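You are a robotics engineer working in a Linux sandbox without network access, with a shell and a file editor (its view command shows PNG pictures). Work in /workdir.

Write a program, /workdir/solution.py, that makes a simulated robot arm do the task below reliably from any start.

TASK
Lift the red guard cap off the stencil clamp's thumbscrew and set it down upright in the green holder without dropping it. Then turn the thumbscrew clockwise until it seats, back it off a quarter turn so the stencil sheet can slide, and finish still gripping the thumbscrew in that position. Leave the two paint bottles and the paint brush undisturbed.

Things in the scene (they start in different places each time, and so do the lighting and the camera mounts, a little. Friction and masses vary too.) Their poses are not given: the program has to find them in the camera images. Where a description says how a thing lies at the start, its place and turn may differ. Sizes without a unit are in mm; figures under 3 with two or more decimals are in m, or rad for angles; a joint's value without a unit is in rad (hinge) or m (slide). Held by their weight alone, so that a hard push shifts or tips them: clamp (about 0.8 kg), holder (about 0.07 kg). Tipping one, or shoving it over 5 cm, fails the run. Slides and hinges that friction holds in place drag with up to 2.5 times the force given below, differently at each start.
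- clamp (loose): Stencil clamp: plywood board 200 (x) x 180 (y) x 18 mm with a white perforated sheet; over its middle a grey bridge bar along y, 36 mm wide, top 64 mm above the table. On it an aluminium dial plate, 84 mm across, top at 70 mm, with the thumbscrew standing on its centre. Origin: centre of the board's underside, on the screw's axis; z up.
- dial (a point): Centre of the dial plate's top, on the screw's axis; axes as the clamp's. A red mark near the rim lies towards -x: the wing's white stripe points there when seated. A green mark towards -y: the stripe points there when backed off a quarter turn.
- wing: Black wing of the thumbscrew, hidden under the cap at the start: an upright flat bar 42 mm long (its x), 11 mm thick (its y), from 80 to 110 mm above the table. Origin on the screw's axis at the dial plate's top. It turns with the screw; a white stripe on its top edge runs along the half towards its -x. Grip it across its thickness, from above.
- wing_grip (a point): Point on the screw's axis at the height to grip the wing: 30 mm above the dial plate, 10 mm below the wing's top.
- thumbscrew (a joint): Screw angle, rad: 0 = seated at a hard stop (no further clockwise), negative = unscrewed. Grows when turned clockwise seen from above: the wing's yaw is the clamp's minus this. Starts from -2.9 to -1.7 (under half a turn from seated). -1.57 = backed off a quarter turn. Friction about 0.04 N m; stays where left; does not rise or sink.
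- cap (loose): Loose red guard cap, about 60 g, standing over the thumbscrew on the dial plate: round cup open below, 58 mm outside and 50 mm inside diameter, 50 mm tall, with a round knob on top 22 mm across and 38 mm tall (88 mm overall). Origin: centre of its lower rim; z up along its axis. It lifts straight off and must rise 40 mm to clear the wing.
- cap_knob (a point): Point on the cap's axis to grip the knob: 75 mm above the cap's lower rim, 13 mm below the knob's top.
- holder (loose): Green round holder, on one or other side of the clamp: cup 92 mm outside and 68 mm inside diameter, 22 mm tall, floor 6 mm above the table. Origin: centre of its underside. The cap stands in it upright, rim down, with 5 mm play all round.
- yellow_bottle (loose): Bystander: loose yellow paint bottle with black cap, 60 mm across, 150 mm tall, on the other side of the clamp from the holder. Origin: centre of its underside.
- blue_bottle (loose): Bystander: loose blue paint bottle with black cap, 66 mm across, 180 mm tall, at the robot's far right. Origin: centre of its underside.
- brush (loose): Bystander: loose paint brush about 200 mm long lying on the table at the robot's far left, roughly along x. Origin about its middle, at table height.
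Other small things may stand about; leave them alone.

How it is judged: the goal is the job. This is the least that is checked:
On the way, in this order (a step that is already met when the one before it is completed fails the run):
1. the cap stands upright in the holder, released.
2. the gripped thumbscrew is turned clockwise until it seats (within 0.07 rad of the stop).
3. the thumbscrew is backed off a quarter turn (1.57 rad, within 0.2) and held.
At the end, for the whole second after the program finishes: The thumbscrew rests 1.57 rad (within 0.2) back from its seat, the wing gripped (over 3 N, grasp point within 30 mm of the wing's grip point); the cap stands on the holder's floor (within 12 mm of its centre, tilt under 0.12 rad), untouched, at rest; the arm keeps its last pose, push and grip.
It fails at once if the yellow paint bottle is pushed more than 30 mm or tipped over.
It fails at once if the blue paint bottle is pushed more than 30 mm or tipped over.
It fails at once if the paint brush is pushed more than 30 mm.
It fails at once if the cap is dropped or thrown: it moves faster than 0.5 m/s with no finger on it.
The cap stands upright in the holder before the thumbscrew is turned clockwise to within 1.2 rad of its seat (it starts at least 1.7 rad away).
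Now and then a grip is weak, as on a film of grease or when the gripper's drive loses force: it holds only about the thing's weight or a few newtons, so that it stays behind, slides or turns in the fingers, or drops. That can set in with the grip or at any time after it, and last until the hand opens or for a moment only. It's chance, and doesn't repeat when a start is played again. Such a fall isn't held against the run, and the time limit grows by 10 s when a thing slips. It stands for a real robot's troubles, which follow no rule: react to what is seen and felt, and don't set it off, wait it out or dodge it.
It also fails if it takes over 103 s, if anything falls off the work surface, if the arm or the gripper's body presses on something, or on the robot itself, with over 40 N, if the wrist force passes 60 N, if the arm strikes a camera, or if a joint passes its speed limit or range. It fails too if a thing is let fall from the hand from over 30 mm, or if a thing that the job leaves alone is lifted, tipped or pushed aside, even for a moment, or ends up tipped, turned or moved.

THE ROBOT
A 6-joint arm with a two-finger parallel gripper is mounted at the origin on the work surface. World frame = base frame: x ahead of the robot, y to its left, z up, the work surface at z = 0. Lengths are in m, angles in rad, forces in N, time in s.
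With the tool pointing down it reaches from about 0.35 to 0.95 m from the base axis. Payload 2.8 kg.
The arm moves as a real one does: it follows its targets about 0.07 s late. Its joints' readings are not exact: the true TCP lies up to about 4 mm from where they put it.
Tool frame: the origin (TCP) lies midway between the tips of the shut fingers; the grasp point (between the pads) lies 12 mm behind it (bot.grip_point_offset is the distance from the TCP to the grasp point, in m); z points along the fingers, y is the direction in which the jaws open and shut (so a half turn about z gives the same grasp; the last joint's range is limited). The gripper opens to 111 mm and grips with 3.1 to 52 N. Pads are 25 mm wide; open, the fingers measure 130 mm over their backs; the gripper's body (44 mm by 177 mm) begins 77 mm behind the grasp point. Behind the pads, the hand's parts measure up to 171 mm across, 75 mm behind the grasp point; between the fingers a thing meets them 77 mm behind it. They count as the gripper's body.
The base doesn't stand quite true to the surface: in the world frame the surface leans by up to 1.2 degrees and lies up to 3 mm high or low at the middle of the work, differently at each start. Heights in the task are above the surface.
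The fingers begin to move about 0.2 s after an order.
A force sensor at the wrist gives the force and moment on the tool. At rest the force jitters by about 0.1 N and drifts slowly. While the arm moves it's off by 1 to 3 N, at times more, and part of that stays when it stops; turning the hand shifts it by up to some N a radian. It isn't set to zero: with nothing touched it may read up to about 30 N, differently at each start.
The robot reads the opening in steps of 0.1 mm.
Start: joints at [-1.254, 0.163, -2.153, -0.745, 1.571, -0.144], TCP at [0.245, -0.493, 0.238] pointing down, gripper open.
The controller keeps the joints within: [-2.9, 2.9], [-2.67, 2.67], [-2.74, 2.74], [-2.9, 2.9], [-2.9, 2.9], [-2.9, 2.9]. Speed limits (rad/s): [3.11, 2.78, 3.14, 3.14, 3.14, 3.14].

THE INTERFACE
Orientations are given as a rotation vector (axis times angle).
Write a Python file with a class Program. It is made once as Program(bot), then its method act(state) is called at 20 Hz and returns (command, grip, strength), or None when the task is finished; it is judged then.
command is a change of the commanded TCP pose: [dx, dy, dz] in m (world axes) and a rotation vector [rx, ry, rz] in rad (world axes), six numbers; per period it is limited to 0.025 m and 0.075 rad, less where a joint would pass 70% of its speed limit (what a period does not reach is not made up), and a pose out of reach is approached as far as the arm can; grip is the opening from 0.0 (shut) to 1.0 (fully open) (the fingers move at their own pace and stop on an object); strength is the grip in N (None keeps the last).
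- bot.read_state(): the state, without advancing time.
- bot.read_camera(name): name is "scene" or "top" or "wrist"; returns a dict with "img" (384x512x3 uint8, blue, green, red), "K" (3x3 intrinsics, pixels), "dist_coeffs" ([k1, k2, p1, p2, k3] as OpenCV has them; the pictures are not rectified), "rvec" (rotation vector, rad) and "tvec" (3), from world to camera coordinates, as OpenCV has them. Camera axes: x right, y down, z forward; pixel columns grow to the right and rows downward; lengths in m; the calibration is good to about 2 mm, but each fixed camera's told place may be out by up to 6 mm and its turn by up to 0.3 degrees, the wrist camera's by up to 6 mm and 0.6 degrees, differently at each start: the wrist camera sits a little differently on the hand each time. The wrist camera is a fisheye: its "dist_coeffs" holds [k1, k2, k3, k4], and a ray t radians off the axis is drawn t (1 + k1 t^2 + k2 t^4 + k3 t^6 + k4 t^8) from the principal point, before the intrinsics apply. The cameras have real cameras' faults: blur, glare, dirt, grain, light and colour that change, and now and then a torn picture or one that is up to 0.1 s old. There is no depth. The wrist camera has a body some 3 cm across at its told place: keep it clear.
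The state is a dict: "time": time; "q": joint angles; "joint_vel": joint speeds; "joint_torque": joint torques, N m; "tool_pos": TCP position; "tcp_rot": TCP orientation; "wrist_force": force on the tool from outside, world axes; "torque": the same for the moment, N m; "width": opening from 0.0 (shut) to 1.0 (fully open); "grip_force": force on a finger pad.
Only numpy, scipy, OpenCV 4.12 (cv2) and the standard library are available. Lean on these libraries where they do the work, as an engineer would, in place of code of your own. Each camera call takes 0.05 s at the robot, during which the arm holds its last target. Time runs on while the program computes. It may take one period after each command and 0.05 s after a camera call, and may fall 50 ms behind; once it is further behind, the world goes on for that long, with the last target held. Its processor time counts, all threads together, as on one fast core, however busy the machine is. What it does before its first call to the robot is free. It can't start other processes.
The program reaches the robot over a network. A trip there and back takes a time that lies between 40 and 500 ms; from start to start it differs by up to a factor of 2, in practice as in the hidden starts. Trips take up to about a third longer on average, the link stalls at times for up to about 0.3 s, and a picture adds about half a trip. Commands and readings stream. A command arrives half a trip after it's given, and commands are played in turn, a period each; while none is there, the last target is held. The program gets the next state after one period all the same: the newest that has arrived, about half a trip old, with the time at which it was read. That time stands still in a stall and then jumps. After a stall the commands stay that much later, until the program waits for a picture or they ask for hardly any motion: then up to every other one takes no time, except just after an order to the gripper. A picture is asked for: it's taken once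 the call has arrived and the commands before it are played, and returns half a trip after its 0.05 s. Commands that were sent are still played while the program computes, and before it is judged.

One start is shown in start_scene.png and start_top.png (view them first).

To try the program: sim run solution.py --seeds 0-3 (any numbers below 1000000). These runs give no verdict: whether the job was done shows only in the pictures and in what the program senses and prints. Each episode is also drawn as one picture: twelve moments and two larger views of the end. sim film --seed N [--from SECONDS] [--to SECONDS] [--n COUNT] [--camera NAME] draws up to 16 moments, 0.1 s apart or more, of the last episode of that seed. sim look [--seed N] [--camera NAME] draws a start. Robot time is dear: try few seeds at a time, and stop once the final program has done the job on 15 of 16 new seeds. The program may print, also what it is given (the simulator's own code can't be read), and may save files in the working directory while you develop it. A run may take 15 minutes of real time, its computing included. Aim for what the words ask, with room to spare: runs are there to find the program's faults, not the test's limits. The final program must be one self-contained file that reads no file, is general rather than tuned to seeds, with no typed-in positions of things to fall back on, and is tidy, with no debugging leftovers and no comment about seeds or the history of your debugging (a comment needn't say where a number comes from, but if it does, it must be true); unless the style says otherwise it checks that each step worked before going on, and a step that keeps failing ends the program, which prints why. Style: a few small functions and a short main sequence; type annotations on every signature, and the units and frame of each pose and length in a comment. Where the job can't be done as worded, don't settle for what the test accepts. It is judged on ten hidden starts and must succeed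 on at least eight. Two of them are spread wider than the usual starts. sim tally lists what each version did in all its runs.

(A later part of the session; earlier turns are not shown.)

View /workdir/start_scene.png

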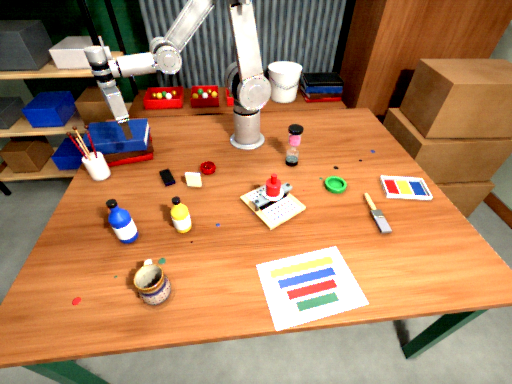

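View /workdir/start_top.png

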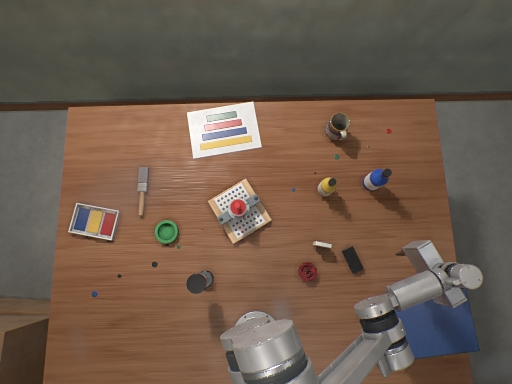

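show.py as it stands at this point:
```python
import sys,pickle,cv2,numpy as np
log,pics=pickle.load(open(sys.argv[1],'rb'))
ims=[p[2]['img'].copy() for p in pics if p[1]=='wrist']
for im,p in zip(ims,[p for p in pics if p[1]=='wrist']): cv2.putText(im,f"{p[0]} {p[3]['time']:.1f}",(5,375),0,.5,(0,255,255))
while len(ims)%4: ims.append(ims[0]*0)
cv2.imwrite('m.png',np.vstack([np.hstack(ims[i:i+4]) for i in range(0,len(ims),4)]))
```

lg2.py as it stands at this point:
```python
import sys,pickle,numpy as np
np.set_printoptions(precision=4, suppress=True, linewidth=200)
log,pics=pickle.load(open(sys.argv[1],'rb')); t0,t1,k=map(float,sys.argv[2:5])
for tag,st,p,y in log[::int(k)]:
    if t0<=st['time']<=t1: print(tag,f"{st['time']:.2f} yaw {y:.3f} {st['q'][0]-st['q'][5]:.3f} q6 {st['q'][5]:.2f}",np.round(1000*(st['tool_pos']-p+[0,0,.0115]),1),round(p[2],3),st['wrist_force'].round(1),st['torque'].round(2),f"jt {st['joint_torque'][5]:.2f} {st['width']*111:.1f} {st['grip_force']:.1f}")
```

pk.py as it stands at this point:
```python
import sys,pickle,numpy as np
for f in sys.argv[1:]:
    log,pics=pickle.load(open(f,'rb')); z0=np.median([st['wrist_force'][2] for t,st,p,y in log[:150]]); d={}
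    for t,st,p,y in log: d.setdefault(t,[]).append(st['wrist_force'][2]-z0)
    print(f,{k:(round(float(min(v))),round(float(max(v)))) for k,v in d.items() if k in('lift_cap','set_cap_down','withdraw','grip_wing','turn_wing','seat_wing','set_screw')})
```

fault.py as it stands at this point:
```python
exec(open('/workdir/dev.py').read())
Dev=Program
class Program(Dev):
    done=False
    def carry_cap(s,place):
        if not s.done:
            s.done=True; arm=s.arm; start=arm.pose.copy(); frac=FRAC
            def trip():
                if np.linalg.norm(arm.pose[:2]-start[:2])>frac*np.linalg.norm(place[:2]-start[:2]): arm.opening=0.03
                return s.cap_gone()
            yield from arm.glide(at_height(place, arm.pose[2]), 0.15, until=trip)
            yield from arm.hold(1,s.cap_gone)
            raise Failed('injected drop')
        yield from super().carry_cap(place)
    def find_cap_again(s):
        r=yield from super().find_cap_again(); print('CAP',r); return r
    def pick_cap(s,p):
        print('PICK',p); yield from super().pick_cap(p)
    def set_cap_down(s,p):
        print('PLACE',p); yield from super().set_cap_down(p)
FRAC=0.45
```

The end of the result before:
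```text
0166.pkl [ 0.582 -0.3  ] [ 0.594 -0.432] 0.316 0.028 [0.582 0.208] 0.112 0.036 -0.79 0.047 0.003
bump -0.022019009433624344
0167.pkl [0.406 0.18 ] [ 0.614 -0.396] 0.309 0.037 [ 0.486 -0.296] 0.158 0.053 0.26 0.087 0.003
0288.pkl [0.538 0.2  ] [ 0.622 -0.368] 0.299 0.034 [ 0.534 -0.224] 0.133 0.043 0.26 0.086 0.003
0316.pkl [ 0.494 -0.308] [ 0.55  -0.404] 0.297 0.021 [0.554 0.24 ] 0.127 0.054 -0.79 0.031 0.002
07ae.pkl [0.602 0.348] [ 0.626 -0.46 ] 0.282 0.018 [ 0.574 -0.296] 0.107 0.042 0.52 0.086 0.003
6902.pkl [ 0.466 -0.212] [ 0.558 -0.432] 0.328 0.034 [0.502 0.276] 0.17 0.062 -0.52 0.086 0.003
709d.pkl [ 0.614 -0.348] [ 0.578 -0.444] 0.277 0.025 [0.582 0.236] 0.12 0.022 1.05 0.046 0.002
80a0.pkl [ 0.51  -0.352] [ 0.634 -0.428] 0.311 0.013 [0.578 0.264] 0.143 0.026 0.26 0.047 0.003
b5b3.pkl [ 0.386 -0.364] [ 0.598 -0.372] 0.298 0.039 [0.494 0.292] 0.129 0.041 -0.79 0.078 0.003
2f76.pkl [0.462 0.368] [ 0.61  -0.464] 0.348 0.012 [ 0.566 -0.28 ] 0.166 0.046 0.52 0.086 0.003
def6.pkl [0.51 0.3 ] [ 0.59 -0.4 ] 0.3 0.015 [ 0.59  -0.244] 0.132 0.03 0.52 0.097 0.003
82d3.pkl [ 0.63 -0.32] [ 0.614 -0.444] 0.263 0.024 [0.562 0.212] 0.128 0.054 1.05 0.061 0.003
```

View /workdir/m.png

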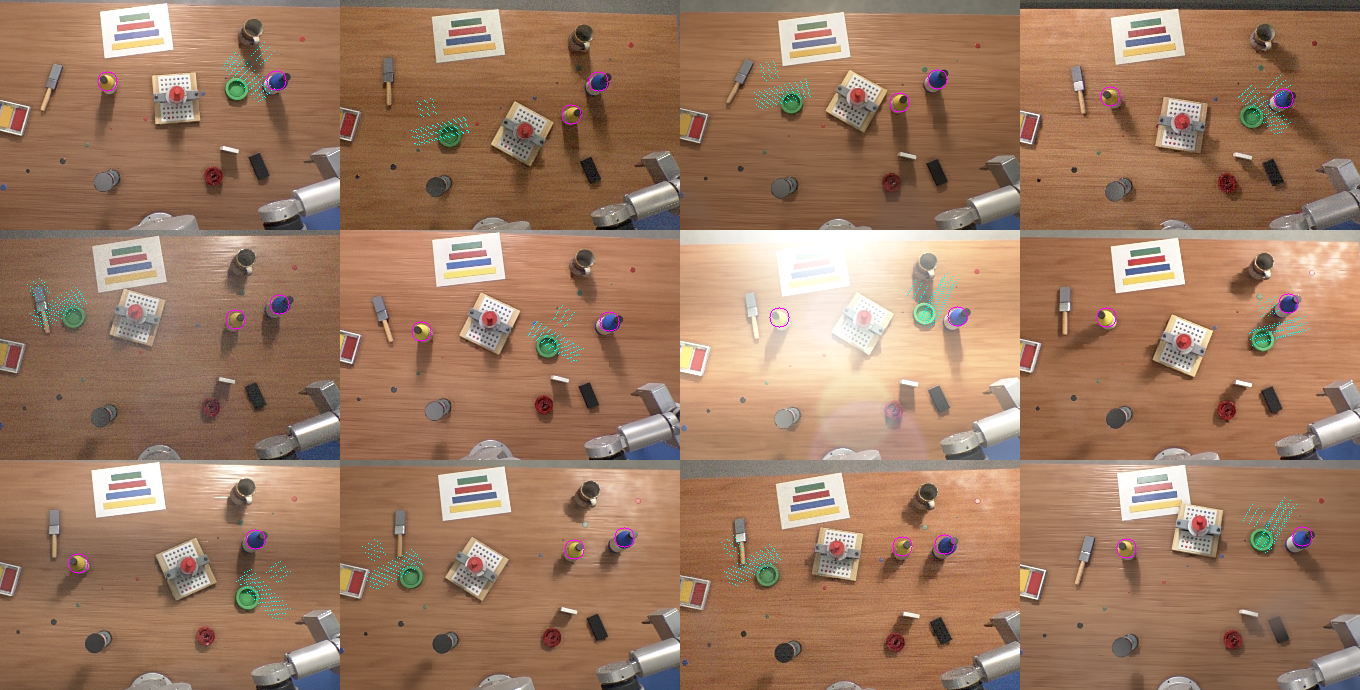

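```bash
cd /workdir; python3 - <<'E'
s=open('fault.py').read()
s=s.replace("at_height(place, arm.pose[2]), 0.15","at_height(place, place[2]+.045), 0.15").replace("FRAC=0.45","FRAC=0.35")
open('fault.py','w').write(s)
E
sim run fault.py --seeds 14-16
```

```text
seed 14: ran (89.57 s, 1.43 s of it while the program computed)
  peaks (forces smoothed over 0.04 s; joint_speed as a share of its limit): {'wrist_N': 31.79, 'joint_speed': 0.64}
  printed:
    [0.0 survey] [1.3 look_down] PICK [ 0.4943 -0.1247  0.145  -0.7854  0.    ]
    [11.0 pick_cap] [15.4 approach] [16.9 grip] [17.8 lift_cap] [19.4 carry_cap] moving the cap, try 1: injected drop
    [21.0 withdraw] [23.0 look_down] CAP (array([ 0.3944, -0.3439,  0.0375]), array([-0.4634, -0.881 ,  0.0956]))
    PICK [ 0.3944 -0.3439  0.0375 -2.0551  0.8   ]
    [33.5 pick_cap] [38.1 approach] [39.6 grip] moving the cap, try 2: the grip is empty, askew or weak
    [41.6 withdraw] [43.3 look_down] CAP (array([ 0.4001, -0.3429,  0.0398]), array([-0.3873, -0.9073,  0.1636]))
    PICK [ 0.4001 -0.3429  0.0398 -1.9742  0.8   ]
    [53.1 pick_cap] [57.6 approach] [59.1 grip] [59.8 lift_cap] [61.8 carry_cap] PLACE [ 0.3862 -0.3653  0.081  -1.8326 -0.6064]
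    [63.3 set_cap_down] [66.4 withdraw] [68.8 look_down] [72.3 set_screw] [75.1 approach] [76.5 grip] [77.4 grip_wing] [78.3 turn_wing] [81.8 seat_wing] [84.4 turn_wing] [87.2 set_screw] Done: the dial shows the screw backed off by 1.56 rad.
    [88.0 end] d/s21528_676f.pkl shift [0.0016 0.0019 0.0006]
seed 15: ran (54.38 s, 2.05 s of it while the program computed)
  peaks (forces smoothed over 0.04 s; joint_speed as a share of its limit): {'wrist_N': 2.25, 'joint_speed': 0.47}
  printed:
    [0.0 survey] [1.2 look_down] PICK [0.5005 0.0923 0.145  0.5236 0.    ]
    [11.3 pick_cap] [13.5 approach] [14.9 grip] [15.7 lift_cap] [17.2 carry_cap] moving the cap, try 1: injected drop
    [18.5 withdraw] [20.3 look_down] CAP (array([0.3589, 0.1944, 0.0207]), array([-0.848 , -0.296 , -0.4397]))
    moving the cap, try 2: the cap lies knob down
    [29.7 withdraw] [30.8 look_down] CAP (array([0.359 , 0.1943, 0.0206]), array([-0.8482, -0.2964, -0.4389]))
    moving the cap, try 3: the cap lies knob down
    [41.1 withdraw] [42.2 look_down] CAP (array([0.3589, 0.1943, 0.0205]), array([-0.8479, -0.2973, -0.4389]))
    moving the cap, try 4: the cap lies knob down
    Stopped: moving the cap keeps failing
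    [52.0 end] d/s21528_fd79.pkl shift [-0.0053  0.0004  0.0001]
seed 16: ran (70.59 s, 0.89 s of it while the program computed)
  peaks (forces smoothed over 0.04 s; joint_speed as a share of its limit): {'wrist_N': 21.46, 'joint_speed': 0.45}
  printed:
    [0.0 survey] [1.5 look_down] PICK [0.5896 0.0115 0.145  0.2618 0.    ]
    [11.8 pick_cap] [14.6 approach] [16.0 grip] [16.8 lift_cap] [18.5 carry_cap] moving the cap, try 1: injected drop
    [20.1 withdraw] [22.1 look_down] CAP (array([0.5509, 0.1632, 0.0837]), array([0.015 , 0.0165, 0.9998]))
    PICK [0.5509 0.1632 0.0837 0.2618 0.    ]
    [32.9 pick_cap] [35.8 approach] [37.3 grip] [38.2 lift_cap] [39.9 carry_cap] PLACE [0.5088 0.2953 0.081  0.2618 0.    ]
    [40.8 set_cap_down] [44.6 withdraw] [47.1 look_down] [52.0 set_screw] [54.7 approach] [56.1 grip] [57.0 grip_wing] [57.9 turn_wing] [62.2 seat_wing] [65.4 turn_wing] [68.2 set_screw] Done: the dial shows the screw backed off by 1.57 rad.
    [69.0 end] d/s21528_d31e.pkl shift [0.0004 0.0032 0.001 ]
seed 14 drawn, picture: /workdir/pics/film_24_14.png
seed 15 drawn, picture: /workdir/pics/film_24_15.png
seed 16 drawn, picture: /workdir/pics/film_24_16.png
3 run
```

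```bash
cd /workdir; python3 show.py d/s21528_676f.pkl; cp m.png m2.png;  python3 show.py d/s21528_fd79.pkl; python3 -c "
import cv2; cv2.imwrite('m.png',cv2.imread('m.png')[:768])"; python3 lg2.py d/s21528_676f.pkl 39.5 41.5 2;python3 lg2.py d/s21528_676f.pkl 59 60.2 2; python3 lg2.py d/s21528_676f.pkl 63.5 67.5 3; python3 pk.py d/s21528*
```

View /workdir/m.png

View /workdir/m2.png

```text
grip 39.58 yaw -2.055 -1.878 q6 0.76 [6.2 4.2 6.6] 0.037 [ 1.   5.8 27.9] [ 3.34 -0.63  0.86] jt 0.52 50.0 15.4
grip 39.65 yaw -2.055 -1.879 q6 0.76 [6.2 4.2 6.6] 0.037 [ 0.9  6.  27.9] [ 3.36 -0.61  0.87] jt 0.54 50.0 15.4
grip 39.74 yaw -2.055 -1.879 q6 0.76 [6.2 4.2 6.6] 0.037 [ 0.9  6.  27.9] [ 3.35 -0.61  0.88] jt 0.52 50.0 15.4
grip 39.89 yaw -2.055 -1.879 q6 0.76 [6.2 4.2 6.6] 0.037 [ 0.8  5.9 27.9] [ 3.36 -0.62  0.88] jt 0.57 50.0 15.4
grip 39.98 yaw -2.055 -1.879 q6 0.76 [6.2 4.2 6.6] 0.037 [ 0.9  5.9 27.9] [ 3.36 -0.61  0.89] jt 0.54 50.0 15.4
grip 40.10 yaw -2.055 -1.879 q6 0.76 [6.2 4.2 6.6] 0.037 [-0.1  6.4 28.1] [ 3.47 -0.46  1.03] jt 0.57 49.4 15.6
grip 40.19 yaw -2.055 -1.879 q6 0.76 [6.2 4.2 6.6] 0.037 [ 1.6  6.6 25.8] [ 3.26 -0.51  0.84] jt 0.47 48.7 14.5
grip 40.28 yaw -2.055 -1.879 q6 0.76 [6.2 4.2 6.6] 0.037 [ 1.3  6.8 25.9] [ 3.26 -0.47  0.88] jt 0.41 48.6 14.5
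grip 40.38 yaw -2.055 -1.879 q6 0.76 [6.2 4.2 6.6] 0.037 [ 1.3  6.7 25.7] [ 3.27 -0.47  0.87] jt 0.59 48.6 14.5
grip 40.45 yaw -2.055 -1.879 q6 0.76 [6.2 4.2 6.6] 0.037 [ 1.3  6.9 25.8] [ 3.27 -0.47  0.88] jt 0.53 48.6 14.5
grip 40.58 yaw -2.055 -1.879 q6 0.76 [6.2 4.2 6.6] 0.037 [ 1.4  6.8 25.8] [ 3.26 -0.47  0.89] jt 0.48 48.6 14.5
grip 40.69 yaw -2.055 -1.879 q6 0.76 [6.2 4.3 6.6] 0.037 [ 1.3  6.8 25.8] [ 3.26 -0.46  0.87] jt 0.53 48.6 14.5
grip 40.78 yaw -2.055 -1.879 q6 0.76 [6.2 4.2 6.6] 0.037 [ 1.3  6.9 25.7] [ 3.27 -0.46  0.87] jt 0.36 48.6 14.5
grip 40.89 yaw -2.055 -1.879 q6 0.76 [6.2 4.2 6.6] 0.037 [ 1.4  6.9 25.7] [ 3.26 -0.46  0.88] jt 0.57 48.6 14.5
grip 40.99 yaw -2.055 -1.879 q6 0.76 [6.2 4.2 6.6] 0.037 [ 1.3  6.7 25.8] [ 3.26 -0.47  0.87] jt 0.57 48.6 14.5
grip 41.09 yaw -2.055 -1.879 q6 0.76 [6.2 4.2 6.6] 0.037 [ 1.3  6.8 25.8] [ 3.27 -0.47  0.87] jt 0.45 48.6 14.5
grip 41.17 yaw -2.055 -1.879 q6 0.76 [6.2 4.2 6.6] 0.037 [ 1.3  6.9 25.8] [ 3.26 -0.46  0.88] jt 0.47 48.6 14.5
grip 41.28 yaw -2.055 -1.879 q6 0.76 [6.2 4.2 6.6] 0.037 [ 1.3  6.8 25.8] [ 3.25 -0.47  0.87] jt 0.49 48.6 14.5
grip 41.40 yaw -2.055 -1.879 q6 0.76 [6.2 4.2 6.6] 0.037 [ 1.3  7.  25.7] [ 3.25 -0.48  0.87] jt 0.50 48.6 14.5
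grip 41.48 yaw -2.055 -1.879 q6 0.76 [6.2 4.2 6.6] 0.037 [ 1.3  6.9 25.7] [ 3.26 -0.46  0.88] jt 0.51 48.6 14.5
grip 59.06 yaw -1.974 -1.795 q6 0.70 [4.3 6.2 4.9] 0.04 [ 3.6  5.9 10.4] [ 1.2  -0.05  0.55] jt 0.84 50.0 6.7
grip 59.16 yaw -1.974 -1.795 q6 0.70 [4.3 6.2 4.9] 0.04 [ 3.5  6.2 10.4] [ 1.22 -0.04  0.55] jt 0.78 50.0 6.8
grip 59.26 yaw -1.974 -1.795 q6 0.70 [4.3 6.2 4.9] 0.04 [ 3.6  6.  10.5] [ 1.21 -0.05  0.56] jt 0.83 50.0 6.7
grip 59.35 yaw -1.974 -1.795 q6 0.70 [4.3 6.2 4.9] 0.04 [ 3.6  6.  10.5] [ 1.21 -0.05  0.56] jt 0.78 50.0 6.7
grip 59.43 yaw -1.974 -1.795 q6 0.70 [4.3 6.2 4.9] 0.04 [ 3.6  6.1 10.6] [ 1.21 -0.04  0.56] jt 0.78 50.0 6.7
grip 59.53 yaw -1.974 -1.795 q6 0.70 [4.3 6.2 4.9] 0.04 [ 3.6  6.  10.5] [ 1.21 -0.04  0.56] jt 0.83 50.0 6.7
grip 59.64 yaw -1.974 -1.795 q6 0.70 [4.6 6.3 5. ] 0.04 [8.5 5.7 3.8] [ 0.27 -0.45 -0.05] jt 0.74 42.4 3.3
grip 59.74 yaw -1.974 -1.795 q6 0.70 [4.6 6.3 5. ] 0.04 [8.4 5.5 3.3] [ 0.22 -0.37 -0.05] jt 0.93 30.6 3.1
lift_cap 59.84 yaw -1.974 -1.795 q6 0.70 [4.6 6.3 4.4] 0.04 [8.4 5.6 3.1] [ 0.19 -0.32 -0.04] jt 0.75 21.9 12.2
lift_cap 59.92 yaw -1.974 -1.795 q6 0.70 [ 4.6  6.3 -0.4] 0.045 [8.4 5.6 3.2] [ 0.18 -0.31 -0.05] jt 0.74 21.9 12.2
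lift_cap 60.05 yaw -1.974 -1.795 q6 0.70 [ 4.6  6.3 -9.7] 0.055 [8.4 5.6 3.1] [ 0.18 -0.33 -0.05] jt 0.87 21.9 12.2
lift_cap 60.09 yaw -1.974 -1.795 q6 0.70 [  4.6   6.3 -23.3] 0.068 [8.4 5.6 3. ] [ 0.18 -0.32 -0.04] jt 0.74 21.9 12.2
set_cap_down 63.60 yaw -1.833 -1.763 q6 1.07 [ 1.3 -7.3 28.5] 0.239 [ 6.7  5.  -4. ] [ 0.39 -0.02  0.09] jt -0.31 21.9 9.9
set_cap_down 63.75 yaw -1.833 -1.754 q6 1.06 [ 0.7 -7.4 49.6] 0.215 [ 6.6  4.8 -3.1] [ 0.4  -0.02  0.09] jt -0.69 21.9 9.9
set_cap_down 63.88 yaw -1.833 -1.753 q6 1.06 [ 0.4 -7.5 73.8] 0.188 [ 6.5  5.6 -3.2] [ 0.36 -0.    0.09] jt -0.69 21.9 9.9
set_cap_down 64.06 yaw -1.833 -1.753 q6 1.06 [ 0.1 -7.3 79.5] 0.162 [ 7.4  5.3 -4.7] [ 0.4  -0.02  0.08] jt -0.70 21.9 9.9
set_cap_down 64.21 yaw -1.833 -1.753 q6 1.06 [ 0.4 -7.5 79. ] 0.141 [ 5.6  5.5 -2.4] [ 0.37 -0.02  0.08] jt -0.78 21.9 9.9
set_cap_down 64.36 yaw -1.833 -1.753 q6 1.06 [ 0.2 -7.4 63.1] 0.128 [ 6.3  4.8 -3.9] [ 0.39 -0.03  0.07] jt -0.73 21.9 9.9
set_cap_down 64.51 yaw -1.833 -1.753 q6 1.06 [-0.6 -6.7 37.4] 0.126 [ 6.5  5.1 -2.6] [ 0.4  -0.04  0.09] jt -0.71 21.9 9.9
set_cap_down 64.65 yaw -1.833 -1.753 q6 1.06 [-2.9 -4.8 15.2] 0.126 [ 7.   4.8 -1.8] [ 0.4  -0.03  0.08] jt -0.73 21.9 9.9
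set_cap_down 64.81 yaw -1.833 -1.753 q6 1.06 [-3.6 -4.2  1.8] 0.126 [ 5.7  5.9 -3. ] [ 0.4  -0.03  0.08] jt -0.95 21.9 9.9
set_cap_down 64.96 yaw -1.833 -1.753 q6 1.06 [-2.2 -5.4  4.2] 0.123 [ 6.6  5.5 -2.9] [ 0.37 -0.03  0.1 ] jt -0.78 21.9 9.9
set_cap_down 65.08 yaw -1.833 -1.753 q6 1.06 [-1.8 -5.7  8.9] 0.119 [ 6.6  5.  -2.7] [ 0.39 -0.04  0.09] jt -0.85 21.9 9.9
set_cap_down 65.25 yaw -1.833 -1.752 q6 1.06 [-1.3 -6.1 13.9] 0.114 [ 6.4  4.9 -3.9] [ 0.41 -0.02  0.07] jt -0.66 21.9 9.9
set_cap_down 65.38 yaw -1.833 -1.752 q6 1.06 [-0.1 -7.1 18.7] 0.11 [ 6.4  5.3 -2.9] [ 0.37 -0.02  0.08] jt -0.70 21.9 9.9
set_cap_down 65.55 yaw -1.833 -1.752 q6 1.06 [-0.9 -6.5 15.2] 0.106 [ 6.7  4.7 -3.5] [ 0.39 -0.03  0.08] jt -0.48 21.9 9.9
set_cap_down 65.70 yaw -1.833 -1.752 q6 1.06 [-1.3 -6.3 14.1] 0.101 [ 6.7  4.9 -3.7] [ 0.39 -0.02  0.08] jt -0.65 21.9 9.9
set_cap_down 65.83 yaw -1.833 -1.752 q6 1.06 [-1.2 -6.4 15.1] 0.097 [ 6.7  5.3 -2.4] [ 0.4  -0.03  0.1 ] jt -0.59 21.9 9.9
set_cap_down 65.99 yaw -1.833 -1.752 q6 1.06 [-1.2 -6.4 14.6] 0.092 [ 6.7  5.  -3. ] [ 0.39 -0.03  0.08] jt -0.64 21.9 9.9
set_cap_down 66.15 yaw -1.833 -1.752 q6 1.06 [-1.  -7.4 13.3] 0.091 [ 4.1  8.4 11.9] [-0.83  0.68 -0.24] jt -0.47 21.8 10.0
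set_cap_down 66.29 yaw -1.833 -1.752 q6 1.06 [-0.8 -7.8  5.1] 0.096 [ 4.6  9.4 15.2] [-1.1   0.81 -0.32] jt -0.57 22.0 10.1
set_cap_down 66.43 yaw -1.833 -1.752 q6 1.06 [-0.4 -8.2 -2.9] 0.102 [ 5.   9.2 15.7] [-1.15  0.65 -0.23] jt -0.51 22.0 10.0
withdraw 66.61 yaw -1.833 -1.752 q6 1.06 [-0.8 -7.8 -6.5] 0.102 [ 5.5  8.4 12.6] [-0.89  0.42 -0.12] jt -0.53 22.1 10.0
withdraw 66.72 yaw -1.833 -1.752 q6 1.06 [-0.7 -7.8 -5.8] 0.102 [ 6.6  5.4 -3.5] [ 0.42 -0.02  0.07] jt -0.53 22.0 9.8
withdraw 66.88 yaw -1.833 -1.752 q6 1.06 [ 0.1 -7.9 -0.5] 0.102 [ 6.6  4.8 -3.3] [ 0.39 -0.03  0.08] jt -0.51 22.0 9.8
withdraw 67.05 yaw -1.833 -1.752 q6 1.06 [ 0.1 -7.6  4.8] 0.102 [ 6.6  5.3 -2.5] [ 0.37 -0.03  0.1 ] jt -0.51 22.0 9.8
withdraw 67.20 yaw -1.833 -1.752 q6 1.06 [-0.5 -7.   4.1] 0.102 [ 6.3  4.7 -3. ] [0.34 0.01 0.07] jt -0.50 27.8 0.0
withdraw 67.31 yaw -1.833 -1.752 q6 1.06 [-1.3 -8.8  1.3] 0.105 [ 6.7  5.1 -2.9] [ 0.35 -0.01  0.08] jt -0.53 40.3 0.0
withdraw 67.42 yaw -1.833 -1.753 q6 1.06 [ -3.8 -16.6 -10.5] 0.116 [ 6.6  5.1 -3.1] [ 0.36 -0.    0.08] jt -0.48 49.0 0.0
d/s21528_676f.pkl {'lift_cap': (-2, 6), 'withdraw': (-3, 29), 'set_cap_down': (-3, 20), 'set_screw': (-1, 19), 'grip_wing': (-8, 9), 'turn_wing': (6, 20), 'seat_wing': (7, 9)}
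d/s21528_d31e.pkl {'lift_cap': (-3, 2), 'withdraw': (-2, 21), 'set_cap_down': (-1, 13), 'set_screw': (-2, 15), 'grip_wing': (-6, 7), 'turn_wing': (-1, 16), 'seat_wing': (5, 10)}
d/s21528_fd79.pkl {'lift_cap': (-2, 1), 'withdraw': (-2, 1)}
```

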